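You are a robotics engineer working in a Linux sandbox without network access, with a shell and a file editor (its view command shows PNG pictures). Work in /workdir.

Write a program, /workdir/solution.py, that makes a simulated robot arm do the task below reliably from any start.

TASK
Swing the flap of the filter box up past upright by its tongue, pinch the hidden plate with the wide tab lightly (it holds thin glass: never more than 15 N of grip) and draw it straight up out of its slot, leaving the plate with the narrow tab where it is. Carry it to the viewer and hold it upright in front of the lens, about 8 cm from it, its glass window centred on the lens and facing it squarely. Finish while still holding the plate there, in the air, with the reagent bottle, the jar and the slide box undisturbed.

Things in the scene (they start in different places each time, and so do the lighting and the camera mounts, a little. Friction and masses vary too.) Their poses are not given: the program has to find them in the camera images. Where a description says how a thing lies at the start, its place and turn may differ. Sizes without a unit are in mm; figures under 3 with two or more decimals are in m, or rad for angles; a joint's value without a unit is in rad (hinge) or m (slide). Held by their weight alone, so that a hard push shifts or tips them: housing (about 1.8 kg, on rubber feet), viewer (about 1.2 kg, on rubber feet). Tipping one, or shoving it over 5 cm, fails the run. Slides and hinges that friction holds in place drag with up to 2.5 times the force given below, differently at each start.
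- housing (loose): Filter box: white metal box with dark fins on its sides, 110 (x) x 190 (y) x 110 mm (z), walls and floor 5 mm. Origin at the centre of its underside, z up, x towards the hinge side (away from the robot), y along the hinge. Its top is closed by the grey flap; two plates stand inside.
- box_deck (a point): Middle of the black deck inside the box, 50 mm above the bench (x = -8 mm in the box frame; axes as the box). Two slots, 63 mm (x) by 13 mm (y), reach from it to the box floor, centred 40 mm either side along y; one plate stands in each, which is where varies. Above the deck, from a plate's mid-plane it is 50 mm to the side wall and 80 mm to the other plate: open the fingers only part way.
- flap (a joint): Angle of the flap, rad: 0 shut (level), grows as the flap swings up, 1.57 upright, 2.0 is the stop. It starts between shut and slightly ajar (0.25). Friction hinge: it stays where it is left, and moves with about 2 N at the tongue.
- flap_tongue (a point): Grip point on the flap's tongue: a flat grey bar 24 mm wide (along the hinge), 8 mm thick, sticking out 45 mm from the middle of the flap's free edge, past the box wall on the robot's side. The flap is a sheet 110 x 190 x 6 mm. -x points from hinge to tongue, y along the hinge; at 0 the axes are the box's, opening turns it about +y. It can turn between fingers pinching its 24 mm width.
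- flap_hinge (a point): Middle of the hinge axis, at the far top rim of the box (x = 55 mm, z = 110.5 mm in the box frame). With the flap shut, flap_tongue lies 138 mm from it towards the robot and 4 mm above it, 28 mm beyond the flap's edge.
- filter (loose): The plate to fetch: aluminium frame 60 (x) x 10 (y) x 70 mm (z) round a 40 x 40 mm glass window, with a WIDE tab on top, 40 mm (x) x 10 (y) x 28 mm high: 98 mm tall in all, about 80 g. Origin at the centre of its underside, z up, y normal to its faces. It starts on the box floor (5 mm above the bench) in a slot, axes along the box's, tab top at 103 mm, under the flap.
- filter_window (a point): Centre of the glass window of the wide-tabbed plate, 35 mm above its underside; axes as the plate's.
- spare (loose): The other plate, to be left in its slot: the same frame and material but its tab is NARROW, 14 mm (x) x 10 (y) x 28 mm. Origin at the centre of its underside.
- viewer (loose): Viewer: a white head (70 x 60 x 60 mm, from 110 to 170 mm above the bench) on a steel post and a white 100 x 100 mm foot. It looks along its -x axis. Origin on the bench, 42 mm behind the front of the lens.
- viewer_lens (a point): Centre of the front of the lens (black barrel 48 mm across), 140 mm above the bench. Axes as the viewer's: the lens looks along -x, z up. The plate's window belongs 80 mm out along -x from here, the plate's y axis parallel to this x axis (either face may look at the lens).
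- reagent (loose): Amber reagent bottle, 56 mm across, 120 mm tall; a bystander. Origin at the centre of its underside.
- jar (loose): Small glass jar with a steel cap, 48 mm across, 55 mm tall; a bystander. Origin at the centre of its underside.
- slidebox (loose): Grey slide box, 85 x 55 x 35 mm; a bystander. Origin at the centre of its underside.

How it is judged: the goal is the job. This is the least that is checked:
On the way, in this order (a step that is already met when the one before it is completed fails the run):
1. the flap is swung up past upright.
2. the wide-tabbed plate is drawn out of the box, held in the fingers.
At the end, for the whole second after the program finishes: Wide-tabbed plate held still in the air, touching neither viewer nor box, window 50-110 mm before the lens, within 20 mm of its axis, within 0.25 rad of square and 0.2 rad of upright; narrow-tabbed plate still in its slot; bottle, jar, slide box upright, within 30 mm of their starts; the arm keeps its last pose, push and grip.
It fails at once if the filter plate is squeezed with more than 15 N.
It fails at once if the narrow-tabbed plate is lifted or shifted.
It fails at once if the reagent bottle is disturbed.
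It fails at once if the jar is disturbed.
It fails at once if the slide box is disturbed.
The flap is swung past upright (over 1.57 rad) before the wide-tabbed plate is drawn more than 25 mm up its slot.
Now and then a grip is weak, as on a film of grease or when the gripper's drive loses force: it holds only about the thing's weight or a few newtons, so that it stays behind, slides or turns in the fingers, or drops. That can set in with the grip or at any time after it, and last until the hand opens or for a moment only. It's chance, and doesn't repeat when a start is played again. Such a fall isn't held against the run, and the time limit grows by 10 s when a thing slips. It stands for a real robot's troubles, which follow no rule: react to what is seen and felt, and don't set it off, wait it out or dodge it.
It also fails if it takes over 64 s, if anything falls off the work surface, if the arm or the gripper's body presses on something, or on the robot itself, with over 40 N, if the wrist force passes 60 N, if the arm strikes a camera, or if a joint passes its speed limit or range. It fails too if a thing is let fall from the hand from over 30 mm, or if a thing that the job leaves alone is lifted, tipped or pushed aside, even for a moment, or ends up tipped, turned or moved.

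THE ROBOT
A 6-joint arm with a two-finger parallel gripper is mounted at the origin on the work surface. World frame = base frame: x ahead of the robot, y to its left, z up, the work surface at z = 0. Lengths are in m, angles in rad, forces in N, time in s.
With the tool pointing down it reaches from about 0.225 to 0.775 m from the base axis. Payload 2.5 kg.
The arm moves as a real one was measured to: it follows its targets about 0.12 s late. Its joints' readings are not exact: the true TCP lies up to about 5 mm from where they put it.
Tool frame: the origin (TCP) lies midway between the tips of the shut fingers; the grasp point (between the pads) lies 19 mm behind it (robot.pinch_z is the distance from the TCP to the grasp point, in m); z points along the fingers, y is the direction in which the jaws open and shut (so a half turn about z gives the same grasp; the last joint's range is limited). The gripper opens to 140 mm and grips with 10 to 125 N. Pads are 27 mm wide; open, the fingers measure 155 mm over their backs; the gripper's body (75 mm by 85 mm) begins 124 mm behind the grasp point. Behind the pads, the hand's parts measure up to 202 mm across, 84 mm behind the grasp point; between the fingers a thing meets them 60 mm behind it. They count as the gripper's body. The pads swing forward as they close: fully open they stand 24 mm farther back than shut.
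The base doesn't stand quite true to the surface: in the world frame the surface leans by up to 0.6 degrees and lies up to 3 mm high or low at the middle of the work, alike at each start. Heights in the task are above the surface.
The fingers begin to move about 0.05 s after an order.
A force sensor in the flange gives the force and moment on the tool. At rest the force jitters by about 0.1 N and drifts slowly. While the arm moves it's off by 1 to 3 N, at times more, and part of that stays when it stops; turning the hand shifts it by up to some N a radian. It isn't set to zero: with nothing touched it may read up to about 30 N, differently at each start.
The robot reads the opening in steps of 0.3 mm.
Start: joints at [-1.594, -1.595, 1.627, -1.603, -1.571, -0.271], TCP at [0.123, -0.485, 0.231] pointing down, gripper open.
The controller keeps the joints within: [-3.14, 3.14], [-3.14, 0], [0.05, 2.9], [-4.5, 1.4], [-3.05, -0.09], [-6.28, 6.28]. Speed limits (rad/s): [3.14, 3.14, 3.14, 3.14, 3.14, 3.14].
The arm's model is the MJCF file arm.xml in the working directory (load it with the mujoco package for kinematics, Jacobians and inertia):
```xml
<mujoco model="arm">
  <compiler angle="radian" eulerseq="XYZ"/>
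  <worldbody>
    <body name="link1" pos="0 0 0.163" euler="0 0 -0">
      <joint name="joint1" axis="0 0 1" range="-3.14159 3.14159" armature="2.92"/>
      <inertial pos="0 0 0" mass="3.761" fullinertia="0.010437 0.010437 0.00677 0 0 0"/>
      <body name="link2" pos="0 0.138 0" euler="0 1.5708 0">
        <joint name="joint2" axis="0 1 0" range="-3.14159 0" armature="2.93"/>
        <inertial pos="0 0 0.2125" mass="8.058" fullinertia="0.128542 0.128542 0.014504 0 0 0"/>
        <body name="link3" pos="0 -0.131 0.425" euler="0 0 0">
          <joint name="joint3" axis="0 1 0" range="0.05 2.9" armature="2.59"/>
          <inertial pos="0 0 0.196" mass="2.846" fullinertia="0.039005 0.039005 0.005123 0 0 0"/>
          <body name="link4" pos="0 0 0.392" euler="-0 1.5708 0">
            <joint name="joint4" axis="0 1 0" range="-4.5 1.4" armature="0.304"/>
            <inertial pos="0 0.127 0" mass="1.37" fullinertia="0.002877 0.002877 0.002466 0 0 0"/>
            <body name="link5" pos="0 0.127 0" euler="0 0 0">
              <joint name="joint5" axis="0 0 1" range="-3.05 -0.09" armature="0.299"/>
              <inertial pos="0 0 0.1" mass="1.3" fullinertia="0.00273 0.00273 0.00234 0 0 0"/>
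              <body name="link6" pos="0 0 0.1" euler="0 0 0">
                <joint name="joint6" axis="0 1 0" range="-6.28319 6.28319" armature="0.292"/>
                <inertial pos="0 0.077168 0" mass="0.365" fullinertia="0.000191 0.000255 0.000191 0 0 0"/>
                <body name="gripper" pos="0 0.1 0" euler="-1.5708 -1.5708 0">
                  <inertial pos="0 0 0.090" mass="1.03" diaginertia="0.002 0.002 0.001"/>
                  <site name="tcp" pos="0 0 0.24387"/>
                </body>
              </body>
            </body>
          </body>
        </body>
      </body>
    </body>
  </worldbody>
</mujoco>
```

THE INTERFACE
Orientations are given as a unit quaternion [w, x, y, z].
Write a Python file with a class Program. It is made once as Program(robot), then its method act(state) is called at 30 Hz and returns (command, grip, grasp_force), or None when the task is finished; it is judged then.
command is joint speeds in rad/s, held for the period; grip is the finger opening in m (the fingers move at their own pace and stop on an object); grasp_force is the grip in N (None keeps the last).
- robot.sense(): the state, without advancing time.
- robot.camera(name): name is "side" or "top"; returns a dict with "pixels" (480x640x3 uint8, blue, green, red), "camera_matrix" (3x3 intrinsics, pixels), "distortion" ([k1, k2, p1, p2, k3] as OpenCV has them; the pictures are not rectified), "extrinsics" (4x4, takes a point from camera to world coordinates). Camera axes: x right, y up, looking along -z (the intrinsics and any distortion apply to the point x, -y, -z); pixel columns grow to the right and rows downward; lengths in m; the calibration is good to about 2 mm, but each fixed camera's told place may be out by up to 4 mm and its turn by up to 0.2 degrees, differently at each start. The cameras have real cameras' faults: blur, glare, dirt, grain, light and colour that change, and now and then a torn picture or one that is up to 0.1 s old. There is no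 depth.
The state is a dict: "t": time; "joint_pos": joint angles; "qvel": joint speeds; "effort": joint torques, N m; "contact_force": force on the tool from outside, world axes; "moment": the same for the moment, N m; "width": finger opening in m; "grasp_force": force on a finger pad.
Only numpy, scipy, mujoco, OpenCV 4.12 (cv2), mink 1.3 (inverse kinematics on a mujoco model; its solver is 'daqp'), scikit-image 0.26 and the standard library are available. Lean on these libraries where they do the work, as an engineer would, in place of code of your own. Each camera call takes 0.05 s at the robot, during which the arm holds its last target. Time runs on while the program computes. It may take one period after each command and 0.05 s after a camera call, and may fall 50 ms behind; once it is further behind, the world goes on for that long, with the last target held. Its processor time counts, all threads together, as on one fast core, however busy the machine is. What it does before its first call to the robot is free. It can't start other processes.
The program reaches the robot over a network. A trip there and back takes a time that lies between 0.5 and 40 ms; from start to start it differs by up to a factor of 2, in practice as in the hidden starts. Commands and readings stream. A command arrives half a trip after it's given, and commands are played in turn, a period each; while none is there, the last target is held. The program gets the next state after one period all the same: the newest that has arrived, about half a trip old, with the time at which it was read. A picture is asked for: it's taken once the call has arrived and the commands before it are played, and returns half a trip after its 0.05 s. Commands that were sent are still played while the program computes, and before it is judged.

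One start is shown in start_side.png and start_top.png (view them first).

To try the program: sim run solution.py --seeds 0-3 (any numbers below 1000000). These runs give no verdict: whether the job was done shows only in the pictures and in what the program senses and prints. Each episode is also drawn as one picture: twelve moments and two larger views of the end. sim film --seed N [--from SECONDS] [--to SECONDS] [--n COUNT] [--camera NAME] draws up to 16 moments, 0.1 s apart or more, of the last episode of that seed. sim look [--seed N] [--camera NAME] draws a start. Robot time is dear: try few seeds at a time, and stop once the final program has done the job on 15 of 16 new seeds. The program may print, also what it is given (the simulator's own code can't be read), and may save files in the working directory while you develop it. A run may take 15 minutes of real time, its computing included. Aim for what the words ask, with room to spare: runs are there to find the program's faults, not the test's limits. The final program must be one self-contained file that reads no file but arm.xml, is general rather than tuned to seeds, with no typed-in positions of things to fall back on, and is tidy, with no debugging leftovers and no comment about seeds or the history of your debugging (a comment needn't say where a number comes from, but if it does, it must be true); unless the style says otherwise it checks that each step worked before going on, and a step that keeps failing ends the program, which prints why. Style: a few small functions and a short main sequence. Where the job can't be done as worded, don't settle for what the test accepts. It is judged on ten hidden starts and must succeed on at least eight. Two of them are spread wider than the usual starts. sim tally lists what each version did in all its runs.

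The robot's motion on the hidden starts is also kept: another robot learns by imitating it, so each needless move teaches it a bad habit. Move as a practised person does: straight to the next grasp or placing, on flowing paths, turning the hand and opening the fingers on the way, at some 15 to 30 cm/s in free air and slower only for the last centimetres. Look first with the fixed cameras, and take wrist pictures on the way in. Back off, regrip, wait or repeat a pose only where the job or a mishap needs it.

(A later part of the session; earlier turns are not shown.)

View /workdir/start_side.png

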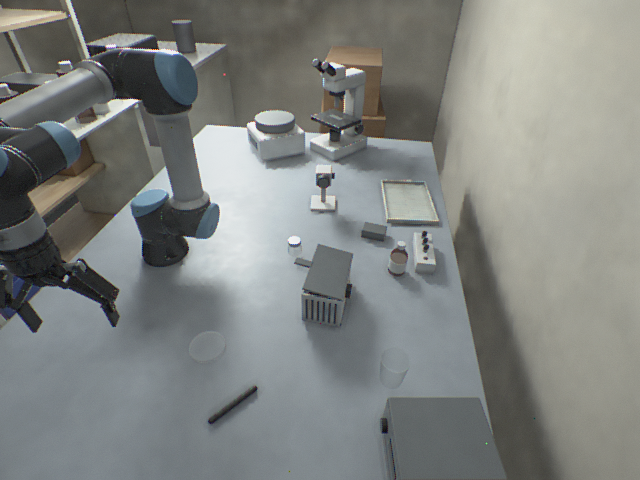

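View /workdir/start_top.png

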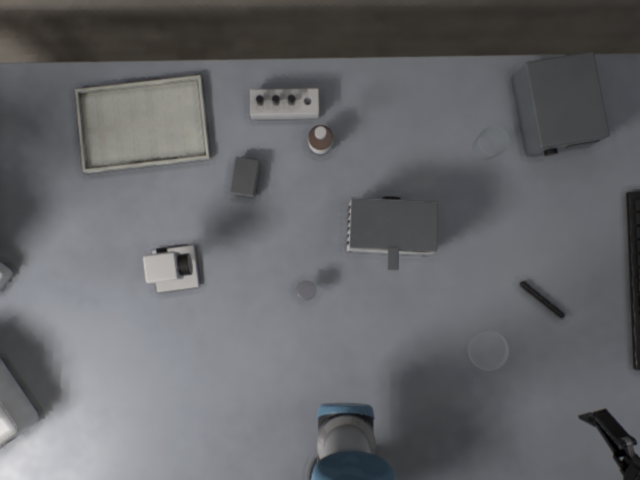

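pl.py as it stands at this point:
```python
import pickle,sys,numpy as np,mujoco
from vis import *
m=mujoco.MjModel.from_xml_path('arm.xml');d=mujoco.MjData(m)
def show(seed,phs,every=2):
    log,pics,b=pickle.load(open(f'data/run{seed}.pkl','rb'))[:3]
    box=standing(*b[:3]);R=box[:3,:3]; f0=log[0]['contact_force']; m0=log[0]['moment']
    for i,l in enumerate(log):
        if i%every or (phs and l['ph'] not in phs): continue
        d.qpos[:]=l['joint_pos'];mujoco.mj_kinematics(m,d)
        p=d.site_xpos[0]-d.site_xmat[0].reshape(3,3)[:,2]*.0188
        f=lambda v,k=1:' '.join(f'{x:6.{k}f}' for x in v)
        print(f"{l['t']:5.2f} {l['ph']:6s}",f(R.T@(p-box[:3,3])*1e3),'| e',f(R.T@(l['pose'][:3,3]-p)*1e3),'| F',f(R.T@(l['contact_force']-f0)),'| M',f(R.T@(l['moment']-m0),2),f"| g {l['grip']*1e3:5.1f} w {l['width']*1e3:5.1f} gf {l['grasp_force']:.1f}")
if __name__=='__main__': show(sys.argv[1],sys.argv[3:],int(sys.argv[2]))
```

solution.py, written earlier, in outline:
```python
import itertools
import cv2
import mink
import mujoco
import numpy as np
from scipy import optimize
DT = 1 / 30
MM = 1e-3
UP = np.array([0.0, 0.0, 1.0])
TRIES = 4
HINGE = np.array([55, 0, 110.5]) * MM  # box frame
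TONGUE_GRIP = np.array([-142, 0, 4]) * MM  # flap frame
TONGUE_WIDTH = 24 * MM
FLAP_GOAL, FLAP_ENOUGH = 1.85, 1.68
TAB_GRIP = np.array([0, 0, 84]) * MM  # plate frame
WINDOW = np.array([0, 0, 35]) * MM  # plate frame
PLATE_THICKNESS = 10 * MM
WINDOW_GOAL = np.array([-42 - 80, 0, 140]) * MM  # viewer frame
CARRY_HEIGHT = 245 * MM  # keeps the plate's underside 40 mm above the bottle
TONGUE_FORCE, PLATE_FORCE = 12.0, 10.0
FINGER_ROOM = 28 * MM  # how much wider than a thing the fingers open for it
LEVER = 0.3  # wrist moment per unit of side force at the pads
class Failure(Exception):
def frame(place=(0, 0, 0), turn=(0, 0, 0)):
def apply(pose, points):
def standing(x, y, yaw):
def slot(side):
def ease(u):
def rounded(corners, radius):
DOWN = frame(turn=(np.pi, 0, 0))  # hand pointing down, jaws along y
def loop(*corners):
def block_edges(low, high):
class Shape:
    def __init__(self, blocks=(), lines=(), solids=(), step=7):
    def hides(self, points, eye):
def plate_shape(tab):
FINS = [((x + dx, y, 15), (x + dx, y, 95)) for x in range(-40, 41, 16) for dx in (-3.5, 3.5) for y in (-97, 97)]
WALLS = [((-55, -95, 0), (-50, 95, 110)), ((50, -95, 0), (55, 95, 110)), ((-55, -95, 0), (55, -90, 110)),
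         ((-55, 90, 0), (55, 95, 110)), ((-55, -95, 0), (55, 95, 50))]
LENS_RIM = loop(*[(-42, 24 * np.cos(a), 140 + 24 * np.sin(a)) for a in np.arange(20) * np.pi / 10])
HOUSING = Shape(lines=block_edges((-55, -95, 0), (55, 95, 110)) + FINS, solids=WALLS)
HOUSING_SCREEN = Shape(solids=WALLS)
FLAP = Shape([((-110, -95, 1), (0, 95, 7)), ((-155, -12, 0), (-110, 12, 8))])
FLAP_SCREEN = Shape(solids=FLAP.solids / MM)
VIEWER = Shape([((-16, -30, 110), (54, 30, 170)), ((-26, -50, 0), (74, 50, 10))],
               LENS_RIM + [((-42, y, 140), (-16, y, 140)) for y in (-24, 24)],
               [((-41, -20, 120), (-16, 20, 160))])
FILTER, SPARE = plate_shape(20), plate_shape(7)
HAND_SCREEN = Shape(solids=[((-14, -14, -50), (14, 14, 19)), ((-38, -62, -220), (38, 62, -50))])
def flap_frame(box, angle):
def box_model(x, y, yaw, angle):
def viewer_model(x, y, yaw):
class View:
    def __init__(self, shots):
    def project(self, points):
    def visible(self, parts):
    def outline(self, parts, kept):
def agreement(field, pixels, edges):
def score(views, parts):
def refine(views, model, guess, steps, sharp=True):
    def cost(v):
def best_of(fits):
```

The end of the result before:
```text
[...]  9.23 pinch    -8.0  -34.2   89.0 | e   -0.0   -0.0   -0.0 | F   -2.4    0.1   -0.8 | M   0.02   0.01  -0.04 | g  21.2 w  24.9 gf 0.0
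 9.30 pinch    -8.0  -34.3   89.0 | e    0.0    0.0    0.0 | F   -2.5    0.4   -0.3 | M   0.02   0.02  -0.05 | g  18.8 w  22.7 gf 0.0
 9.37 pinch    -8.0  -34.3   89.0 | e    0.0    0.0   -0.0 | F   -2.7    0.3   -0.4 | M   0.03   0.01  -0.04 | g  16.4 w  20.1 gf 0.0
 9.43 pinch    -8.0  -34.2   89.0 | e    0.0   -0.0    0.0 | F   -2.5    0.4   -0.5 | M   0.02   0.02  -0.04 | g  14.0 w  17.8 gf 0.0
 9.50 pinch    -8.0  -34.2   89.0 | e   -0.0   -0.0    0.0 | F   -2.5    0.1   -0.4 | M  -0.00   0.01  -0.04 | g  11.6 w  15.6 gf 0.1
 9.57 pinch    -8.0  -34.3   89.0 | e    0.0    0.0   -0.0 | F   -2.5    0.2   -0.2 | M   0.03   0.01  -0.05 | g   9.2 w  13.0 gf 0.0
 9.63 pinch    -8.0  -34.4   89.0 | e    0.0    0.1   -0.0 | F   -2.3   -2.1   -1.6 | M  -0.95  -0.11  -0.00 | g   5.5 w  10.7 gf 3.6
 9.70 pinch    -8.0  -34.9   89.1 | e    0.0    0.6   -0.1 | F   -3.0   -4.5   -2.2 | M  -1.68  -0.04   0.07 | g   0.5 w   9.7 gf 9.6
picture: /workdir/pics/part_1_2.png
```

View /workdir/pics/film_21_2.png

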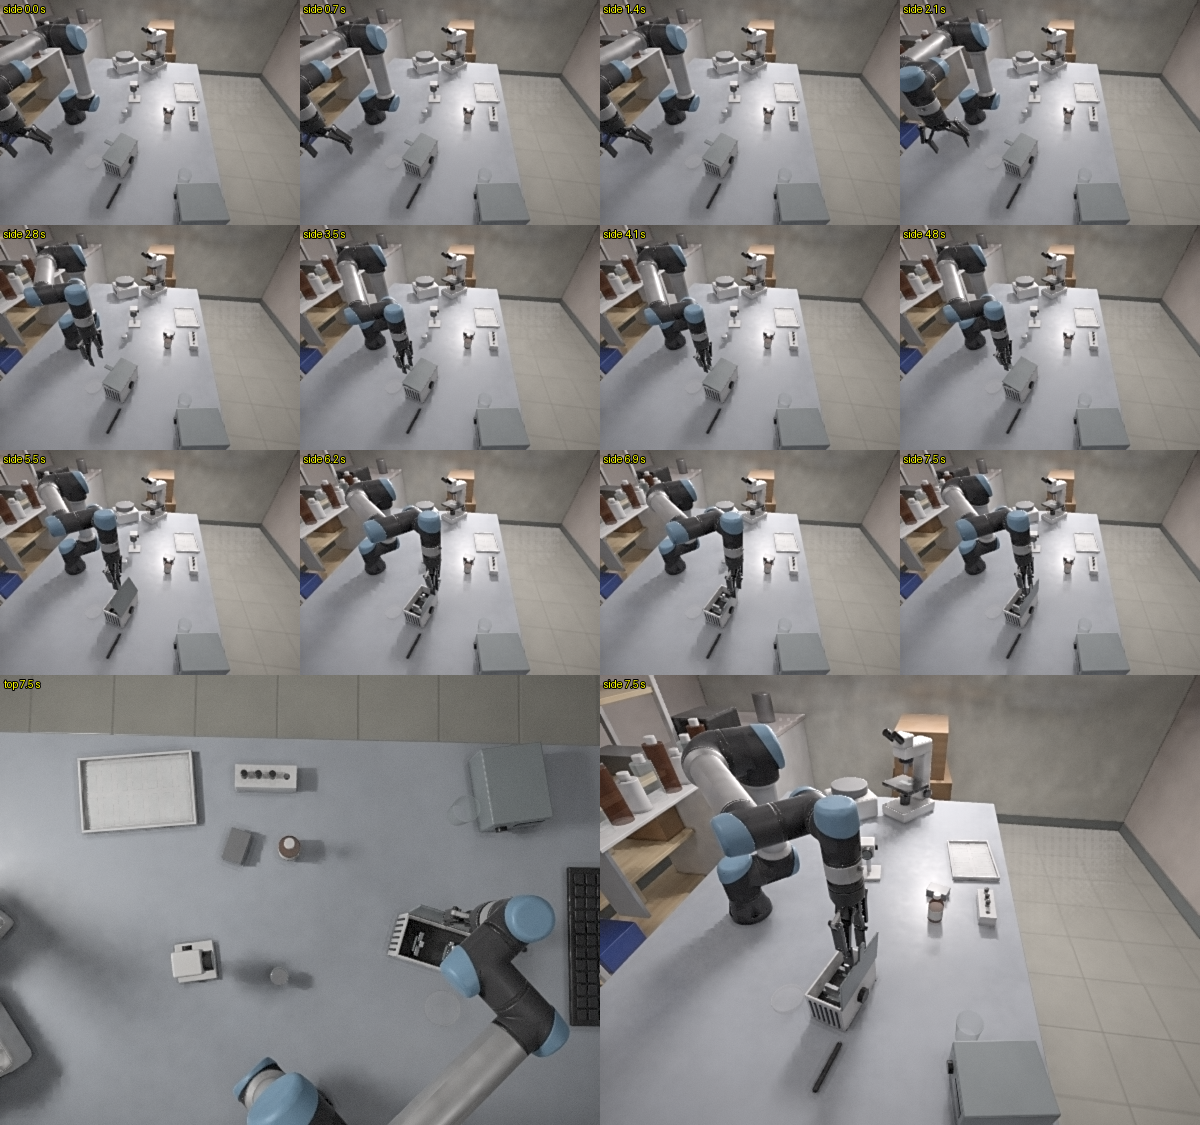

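```bash
cd /workdir; python pl.py 3 1 | awk '$1>9.4 && $1<10.7'; echo;  python pl.py 1 1 | awk '$1>6.8 && $1<7.4' | tail -4; python pl.py 1 1 | awk '$1>13.5 && $1<15.4'
cat > t4.py <<'E'
import pickle,sys,cv2,numpy as np
from solution import *
o=[]
for s in sys.argv[1:]:
    log,pics,b,I=pickle.load(open(f'data/run{s}.pkl','rb'))
    for sh in pics[-1]:
        c=View(sh).project(I['hand'][-1][:3,3]-[0,0,.04]).round().astype(int)
        o.append(cv2.resize(cv2.normalize(sh[0]['pixels'][c[1]-40:c[1]+40,c[0]-40:c[0]+40],None,0,255,cv2.NORM_MINMAX),(480,480),interpolation=cv2.INTER_CUBIC))
while len(o)%4:o.append(o[0]*0)
cv2.imwrite('pics/z.png',np.vstack([np.hstack(o[i:i+4]) for i in range(0,len(o),4)]))
E
python t4.py 1 3
```

View /workdir/pics/z.png

View /workdir/pics/film_21_3.png

```text
 9.43 pinch    -8.0  -34.2   89.0 | e    0.0   -0.0    0.0 | F   -2.5    0.4   -0.5 | M   0.02   0.02  -0.04 | g  14.0 w  17.8 gf 0.0
 9.47 pinch    -8.0  -34.3   89.0 | e   -0.0    0.0   -0.0 | F   -2.6    0.3   -0.4 | M   0.02   0.01  -0.04 | g  12.8 w  16.5 gf 0.0
 9.50 pinch    -8.0  -34.2   89.0 | e   -0.0   -0.0    0.0 | F   -2.5    0.1   -0.4 | M  -0.00   0.01  -0.04 | g  11.6 w  15.6 gf 0.1
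 9.53 pinch    -8.0  -34.3   89.0 | e    0.0    0.0   -0.0 | F   -2.7    0.4   -0.2 | M   0.02   0.03  -0.05 | g  10.4 w  14.3 gf 0.0
 9.57 pinch    -8.0  -34.3   89.0 | e    0.0    0.0   -0.0 | F   -2.5    0.2   -0.2 | M   0.03   0.01  -0.05 | g   9.2 w  13.0 gf 0.0
 9.60 pinch    -8.0  -34.3   89.0 | e    0.0    0.0   -0.0 | F   -2.9    0.5   -0.3 | M   0.10   0.03  -0.05 | g   8.0 w  12.0 gf 0.0
 9.63 pinch    -8.0  -34.4   89.0 | e    0.0    0.1   -0.0 | F   -2.3   -2.1   -1.6 | M  -0.95  -0.11  -0.00 | g   5.5 w  10.7 gf 3.6
 9.67 pinch    -8.0  -34.7   89.1 | e    0.0    0.4   -0.1 | F   -2.3   -6.0   -2.0 | M  -2.11  -0.07   0.06 | g   3.0 w   9.7 gf 9.5
 9.70 pinch    -8.0  -34.9   89.1 | e    0.0    0.6   -0.1 | F   -3.0   -4.5   -2.2 | M  -1.68  -0.04   0.07 | g   0.5 w   9.7 gf 9.6
 9.73 move     -8.0  -34.9   89.1 | e    0.0    0.6    0.6 | F   -2.3   -4.3   -1.9 | M  -1.67  -0.08   0.06 | g   0.0 w   9.7 gf 9.6
 9.77 move     -8.0  -34.9   89.1 | e    0.0    0.6    2.2 | F   -2.2   -4.3   -1.6 | M  -1.66  -0.10   0.06 | g   0.0 w   9.7 gf 9.6
 9.80 move     -8.0  -34.9   89.1 | e    0.0    0.6    4.5 | F   -2.3   -4.5   -2.3 | M  -1.69  -0.11   0.06 | g   0.0 w   9.7 gf 9.6
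 9.83 move     -8.1  -34.9   89.3 | e    0.1    0.6    7.5 | F   -2.4   -4.7   -2.8 | M  -1.73  -0.09   0.05 | g   0.0 w   9.7 gf 9.7
 9.87 move     -8.1  -34.8   89.7 | e    0.1    0.6   10.9 | F   -2.7   -4.5   -3.2 | M  -1.77  -0.05   0.07 | g   0.0 w   9.7 gf 9.8
 9.90 move     -8.2  -34.8   90.7 | e    0.2    0.6   14.0 | F   -2.6   -5.2   -2.9 | M  -1.82  -0.02   0.06 | g   0.0 w   9.7 gf 9.9
 9.93 move     -8.2  -34.8   92.3 | e    0.2    0.6   16.4 | F   -3.2   -5.5   -2.6 | M  -1.82  -0.02   0.06 | g   0.0 w   9.7 gf 10.0
 9.97 move     -8.2  -34.8   94.6 | e    0.2    0.5   18.1 | F   -2.7   -5.7   -4.1 | M  -1.76   0.00   0.06 | g   0.0 w   9.7 gf 10.0
10.00 move     -8.2  -34.8   97.5 | e    0.2    0.5   19.2 | F   -2.4   -4.5   -4.0 | M  -1.64   0.01   0.04 | g   0.0 w   9.7 gf 10.0
10.03 move     -8.2  -34.8  100.8 | e    0.2    0.5   19.8 | F   -2.9   -2.9   -4.2 | M  -1.49   0.04   0.05 | g   0.0 w   9.7 gf 10.0
10.07 move     -8.1  -34.8  104.5 | e    0.1    0.5   20.2 | F   -2.4   -2.8   -3.8 | M  -1.37   0.03   0.05 | g   0.0 w   9.7 gf 9.9
10.10 move     -8.1  -34.7  108.3 | e    0.1    0.5   20.4 | F   -1.7   -2.9   -3.0 | M  -1.27   0.01   0.05 | g   0.0 w   9.7 gf 9.8
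10.13 move     -8.1  -34.7  112.2 | e    0.1    0.5   20.5 | F   -3.2   -3.3   -2.1 | M  -1.19   0.02   0.02 | g   0.0 w   9.7 gf 9.8
10.17 move     -8.1  -34.7  116.1 | e    0.1    0.5   21.3 | F   -2.5   -2.7   -2.7 | M  -1.12   0.02   0.03 | g   0.0 w   9.7 gf 9.8
10.20 move     -8.0  -34.7  120.1 | e    0.0    0.4   22.9 | F   -3.1   -2.9   -2.5 | M  -1.05   0.03   0.01 | g   0.0 w   9.7 gf 9.8
10.23 move     -8.0  -34.7  124.1 | e    0.0    0.4   25.3 | F   -2.7   -4.1   -2.8 | M  -1.00   0.00   0.01 | g   0.0 w   9.7 gf 9.8
10.27 move     -8.1  -34.6  128.2 | e    0.1    0.4   28.2 | F   -2.0   -3.7   -2.9 | M  -1.01   0.01   0.02 | g   0.0 w   9.7 gf 9.8
10.30 move     -8.1  -34.6  132.7 | e    0.1    0.3   31.7 | F   -3.4   -3.1   -2.5 | M  -0.95   0.02   0.01 | g   0.0 w   9.7 gf 9.8
10.33 move     -8.1  -34.4  137.6 | e    0.1    0.2   35.4 | F   -3.9   -2.2   -2.7 | M  -0.24   0.17  -0.04 | g   0.0 w   9.7 gf 10.6
10.37 move     -8.1  -34.2  143.1 | e    0.1   -0.0   39.2 | F   -4.3    0.9   -3.8 | M   0.03   0.04  -0.05 | g   0.0 w   9.7 gf 10.6
10.40 move     -8.1  -34.2  149.4 | e    0.1   -0.1   42.3 | F   -2.7    1.1   -3.7 | M   0.04   0.04  -0.03 | g   0.0 w   9.7 gf 10.6
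10.43 move     -8.1  -34.2  156.4 | e    0.2    0.1   44.6 | F   -4.4   -0.2   -3.6 | M   0.01   0.03  -0.04 | g   0.0 w   9.7 gf 10.6
10.47 move     -8.1  -34.2  164.2 | e    0.4    1.3   46.0 | F   -3.3   -0.1   -3.4 | M   0.02   0.02  -0.05 | g   0.0 w   9.7 gf 10.6
10.50 move     -8.0  -34.2  172.6 | e    0.9    3.9   46.6 | F   -3.9   -0.0   -1.2 | M   0.01   0.02  -0.03 | g   0.0 w   9.7 gf 10.6
10.53 move     -7.9  -34.2  181.4 | e    1.7    8.1   46.0 | F   -2.4    0.1   -2.0 | M  -0.01   0.02  -0.04 | g   0.0 w   9.7 gf 10.6
10.57 move     -7.8  -34.0  190.4 | e    3.0   13.9   43.9 | F   -3.0   -0.3   -2.3 | M  -0.10   0.05  -0.06 | g   0.0 w   9.7 gf 10.6
10.60 move     -7.6  -33.2  199.5 | e    4.5   20.8   40.0 | F   -3.1   -2.0   -2.1 | M  -0.17   0.08  -0.05 | g   0.0 w   9.7 gf 10.6
10.63 move     -7.1  -31.6  208.4 | e    6.0   27.6   34.3 | F   -4.0   -2.3   -2.6 | M  -0.24   0.09  -0.04 | g   0.0 w   9.7 gf 10.6
10.67 move     -6.4  -28.7  216.9 | e    7.3   33.6   27.6 | F   -3.5   -2.8   -1.5 | M  -0.29   0.10  -0.06 | g   0.0 w   9.7 gf 10.6

 7.27 wait     96.1   -0.3  246.8 | e    2.0    0.0   -0.6 | F    1.3    9.8    3.2 | M   0.09   1.12  -0.08 | g   0.0 w  23.7 gf 14.3
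 7.30 wait     96.8   -0.3  246.5 | e    1.3    0.0   -0.4 | F    0.9   10.0    2.6 | M   0.07   1.13  -0.06 | g   0.0 w  23.7 gf 14.3
 7.33 wait     97.2   -0.3  246.4 | e    0.8    0.0   -0.3 | F    0.8   10.4    3.1 | M   0.06   1.16  -0.07 | g  52.0 w  23.7 gf 14.3
 7.37 wait     97.4   -0.3  246.4 | e    0.6    0.0   -0.3 | F    0.5   10.2    3.4 | M   0.07   1.21  -0.08 | g  52.0 w  23.7 gf 14.3
13.51 pinch    -8.1  -40.2   89.3 | e    0.1   -0.1   -0.3 | F    4.4    9.4    1.1 | M  -0.01   0.05  -0.06 | g  30.8 w  34.7 gf 0.0
13.54 pinch    -8.0  -40.2   89.2 | e    0.0   -0.1   -0.2 | F    4.6    9.2    0.7 | M  -0.01   0.05  -0.05 | g  29.6 w  33.4 gf 0.0
13.57 pinch    -8.0  -40.2   89.1 | e    0.0   -0.0   -0.1 | F    4.3    9.2    0.6 | M  -0.01   0.06  -0.06 | g  28.4 w  32.1 gf 0.0
13.61 pinch    -8.0  -40.2   89.0 | e    0.0   -0.0   -0.0 | F    4.8    9.0    0.5 | M  -0.02   0.05  -0.07 | g  27.2 w  31.1 gf 0.0
13.64 pinch    -8.0  -40.3   89.0 | e    0.0   -0.0   -0.0 | F    4.5    9.1    0.4 | M  -0.02   0.06  -0.05 | g  26.0 w  29.8 gf 0.0
13.68 pinch    -8.0  -40.3   89.0 | e    0.0   -0.0   -0.0 | F    4.4    9.0    0.7 | M  -0.01   0.06  -0.05 | g  24.8 w  28.5 gf 0.0
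13.71 pinch    -8.0  -40.3   89.0 | e    0.0    0.0   -0.0 | F    4.5    9.0    0.5 | M  -0.02   0.07  -0.05 | g  23.6 w  27.5 gf 0.0
13.74 pinch    -8.0  -40.3   89.0 | e    0.0   -0.0    0.0 | F    4.7    8.9    0.7 | M  -0.01   0.05  -0.06 | g  22.4 w  26.2 gf 0.0
13.78 pinch    -8.0  -40.3   89.0 | e    0.0   -0.0    0.0 | F    4.7    9.4    0.4 | M  -0.01   0.05  -0.07 | g  21.2 w  24.9 gf 0.0
13.81 pinch    -8.0  -40.3   89.0 | e    0.0    0.0    0.0 | F    4.5    9.1    0.4 | M  -0.02   0.05  -0.05 | g  20.0 w  24.0 gf 0.0
13.84 pinch    -8.0  -40.3   89.0 | e    0.0    0.0    0.0 | F    4.5    9.1    0.2 | M  -0.02   0.07  -0.05 | g  18.8 w  22.7 gf 0.0
13.88 pinch    -8.0  -40.3   89.0 | e    0.0    0.0   -0.0 | F    4.6    8.9    0.7 | M  -0.01   0.04  -0.06 | g  17.6 w  21.4 gf 0.0
13.91 pinch    -8.0  -40.3   89.0 | e   -0.0    0.0   -0.0 | F    4.7    8.9    0.6 | M  -0.03   0.07  -0.04 | g  16.4 w  20.1 gf 0.0
13.94 pinch    -8.0  -40.3   89.0 | e   -0.0   -0.0   -0.0 | F    4.6    9.1    0.3 | M  -0.02   0.05  -0.05 | g  15.2 w  19.1 gf 0.0
13.97 pinch    -8.0  -40.3   89.0 | e    0.0    0.0    0.0 | F    4.9    8.7    0.6 | M  -0.03   0.05  -0.04 | g  14.0 w  17.8 gf 0.0
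14.01 pinch    -8.0  -40.3   89.0 | e    0.0   -0.0    0.0 | F    4.6    9.2    0.4 | M  -0.00   0.05  -0.05 | g  12.8 w  16.5 gf 0.0
14.04 pinch    -8.0  -40.3   89.0 | e    0.0    0.0   -0.0 | F    4.5    9.0    0.8 | M  -0.02   0.08  -0.06 | g  11.6 w  15.6 gf 0.0
14.07 pinch    -8.0  -40.3   89.0 | e    0.0    0.0   -0.0 | F    4.8    9.5    0.8 | M  -0.01   0.03  -0.05 | g  10.4 w  14.3 gf 0.0
14.11 pinch    -8.0  -40.3   89.0 | e    0.0    0.0   -0.0 | F    4.2    8.9    0.7 | M  -0.04   0.10  -0.04 | g   9.2 w  13.0 gf 0.0
14.14 pinch    -8.0  -40.3   89.0 | e    0.0    0.0   -0.0 | F    4.2    8.8    0.7 | M  -0.18   0.05  -0.03 | g   8.0 w  12.0 gf 0.3
14.18 pinch    -8.0  -40.5   89.1 | e    0.0    0.2   -0.1 | F    5.0    4.8   -0.4 | M  -1.58  -0.05   0.00 | g   5.5 w  10.7 gf 5.0
14.21 pinch    -8.1  -40.9   89.1 | e    0.1    0.6   -0.1 | F    4.8    2.7   -1.1 | M  -2.35  -0.03   0.07 | g   3.0 w   9.7 gf 9.6
14.24 pinch    -8.1  -41.0   89.2 | e    0.1    0.7   -0.2 | F    5.2    5.1   -0.5 | M  -1.68   0.01   0.07 | g   0.5 w   9.7 gf 9.7
14.28 move     -8.1  -41.0   89.2 | e    0.1    0.7    0.6 | F    5.0    4.9   -0.9 | M  -1.73  -0.01   0.06 | g   0.0 w   9.7 gf 9.7
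14.31 move     -8.1  -41.0   89.2 | e    0.1    0.7    2.2 | F    5.3    4.8   -0.6 | M  -1.72  -0.00   0.07 | g   0.0 w   9.7 gf 9.7
14.34 move     -8.1  -41.0   89.2 | e    0.1    0.7    4.5 | F    4.9    4.9   -0.9 | M  -1.74  -0.03   0.05 | g   0.0 w   9.7 gf 9.7
14.38 move     -8.1  -40.9   89.3 | e    0.1    0.7    7.5 | F    4.8    4.6   -1.7 | M  -1.83  -0.04   0.08 | g   0.0 w   9.7 gf 9.8
14.41 move     -8.2  -40.9   89.7 | e    0.2    0.7   11.0 | F    4.6    4.6   -2.2 | M  -1.87   0.01   0.08 | g   0.0 w   9.7 gf 9.9
14.44 move     -8.2  -40.9   90.7 | e    0.2    0.6   14.0 | F    4.0    4.4   -3.6 | M  -1.93   0.04   0.07 | g   0.0 w   9.7 gf 10.0
14.47 move     -8.3  -40.9   92.2 | e    0.3    0.6   16.4 | F    4.0    4.6   -3.2 | M  -1.92   0.06   0.06 | g   0.0 w   9.7 gf 10.1
14.51 move     -8.3  -40.9   94.5 | e    0.3    0.6   18.2 | F    4.5    4.7   -3.6 | M  -1.89   0.08   0.09 | g   0.0 w   9.7 gf 10.1
14.54 move     -8.3  -40.9   97.4 | e    0.3    0.6   19.2 | F    4.6    5.0   -2.5 | M  -1.76   0.08   0.07 | g   0.0 w   9.7 gf 10.2
14.57 move     -8.3  -40.9  100.8 | e    0.3    0.6   19.8 | F    4.1    5.4   -1.5 | M  -1.72   0.10   0.07 | g   0.0 w   9.7 gf 9.8
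14.61 move     -8.2  -40.9  104.5 | e    0.2    0.6   20.1 | F    4.1    5.0   -2.2 | M  -1.60   0.13   0.06 | g   0.0 w   9.7 gf 10.3
14.64 move     -8.2  -40.9  108.3 | e    0.2    0.6   20.3 | F    4.1    5.5   -0.9 | M  -1.55   0.06   0.05 | g   0.0 w   9.7 gf 10.3
14.68 move     -8.1  -40.9  112.2 | e    0.1    0.6   20.5 | F    4.9    5.1   -2.1 | M  -1.47   0.06   0.04 | g   0.0 w   9.7 gf 10.3
14.71 move     -8.1  -40.9  116.1 | e    0.1    0.6   21.3 | F    4.6    5.4   -1.6 | M  -1.47   0.06   0.03 | g   0.0 w   9.7 gf 10.3
14.74 move     -8.1  -40.9  120.1 | e    0.1    0.6   22.9 | F    3.9    4.9   -1.4 | M  -1.42   0.09   0.02 | g   0.0 w   9.7 gf 10.3
14.78 move     -8.1  -40.8  124.1 | e    0.1    0.6   25.2 | F    4.7    5.2   -2.6 | M  -1.42   0.07   0.05 | g   0.0 w   9.7 gf 10.3
14.81 move     -8.1  -40.8  128.2 | e    0.1    0.6   28.2 | F    4.3    5.2   -2.7 | M  -1.42   0.08   0.04 | g   0.0 w   9.7 gf 10.4
14.84 move     -8.1  -40.8  132.7 | e    0.1    0.5   31.7 | F    4.5    6.1   -2.0 | M  -1.42   0.08   0.06 | g   0.0 w   9.7 gf 10.6
14.88 move     -8.2  -40.8  137.6 | e    0.2    0.5   35.4 | F    4.3    5.1   -1.8 | M  -1.38   0.08   0.04 | g   0.0 w   9.7 gf 10.6
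14.91 move     -8.2  -40.5  143.2 | e    0.2    0.3   39.2 | F    4.6    9.4   -0.7 | M   0.17  -0.05  -0.04 | g   0.0 w   9.7 gf 10.3
14.94 move     -8.1  -40.3  149.4 | e    0.1    0.0   42.3 | F    3.2    8.5   -2.9 | M   0.02   0.08  -0.06 | g   0.0 w   9.7 gf 10.3
14.97 move     -8.1  -40.2  156.4 | e    0.0    0.1   44.6 | F    4.6    8.3   -2.2 | M  -0.00   0.09  -0.06 | g   0.0 w   9.7 gf 10.3
15.01 move     -8.1  -40.2  164.1 | e   -0.4    1.3   46.1 | F    3.6    7.5   -1.3 | M  -0.01   0.07  -0.05 | g   0.0 w   9.7 gf 10.3
15.04 move     -8.0  -40.2  172.5 | e   -1.3    3.8   46.7 | F    3.9    8.6   -1.9 | M  -0.02   0.09  -0.06 | g   0.0 w   9.7 gf 10.3
15.07 move     -8.0  -40.2  181.3 | e   -2.7    7.9   46.1 | F    5.2    7.7   -0.8 | M  -0.06   0.04  -0.06 | g   0.0 w   9.7 gf 10.3
15.11 move     -8.0  -40.0  190.4 | e   -4.7   13.5   44.0 | F    3.8    6.5   -0.7 | M  -0.12   0.01  -0.08 | g   0.0 w   9.7 gf 10.3
15.14 move     -8.3  -39.3  199.4 | e   -6.9   20.2   40.0 | F    4.5    6.6   -0.8 | M  -0.20  -0.01  -0.06 | g   0.0 w   9.7 gf 10.3
15.18 move     -8.9  -37.7  208.3 | e   -9.1   26.8   34.4 | F    5.1    6.5   -1.5 | M  -0.27  -0.03  -0.06 | g   0.0 w   9.7 gf 10.3
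15.21 move     -9.8  -34.9  216.8 | e  -11.1   32.7   27.7 | F    3.8    6.0   -1.4 | M  -0.29  -0.01  -0.06 | g   0.0 w   9.7 gf 10.3
15.24 move    -11.3  -30.7  224.4 | e  -12.6   37.4   20.6 | F    5.4    6.5   -0.2 | M  -0.30  -0.02  -0.05 | g   0.0 w   9.7 gf 10.3
15.28 move    -13.2  -25.2  230.8 | e  -13.7   40.6   14.2 | F    4.3    7.9   -0.1 | M  -0.25   0.01  -0.06 | g   0.0 w   9.7 gf 10.3
15.31 move    -15.4  -18.5  235.8 | e  -14.5   42.8    9.2 | F    4.4    7.6   -0.5 | M  -0.18   0.01  -0.07 | g   0.0 w   9.7 gf 10.3
15.34 move    -17.9  -11.0  239.5 | e  -15.0   44.1    5.5 | F    4.7    6.5   -0.1 | M  -0.12   0.01  -0.07 | g   0.0 w   9.7 gf 10.3
15.38 move    -20.6   -2.9  241.9 | e  -15.3   44.9    3.1 | F    5.4    5.6   -0.5 | M  -0.09   0.04  -0.06 | g   0.0 w   9.7 gf 10.3
```

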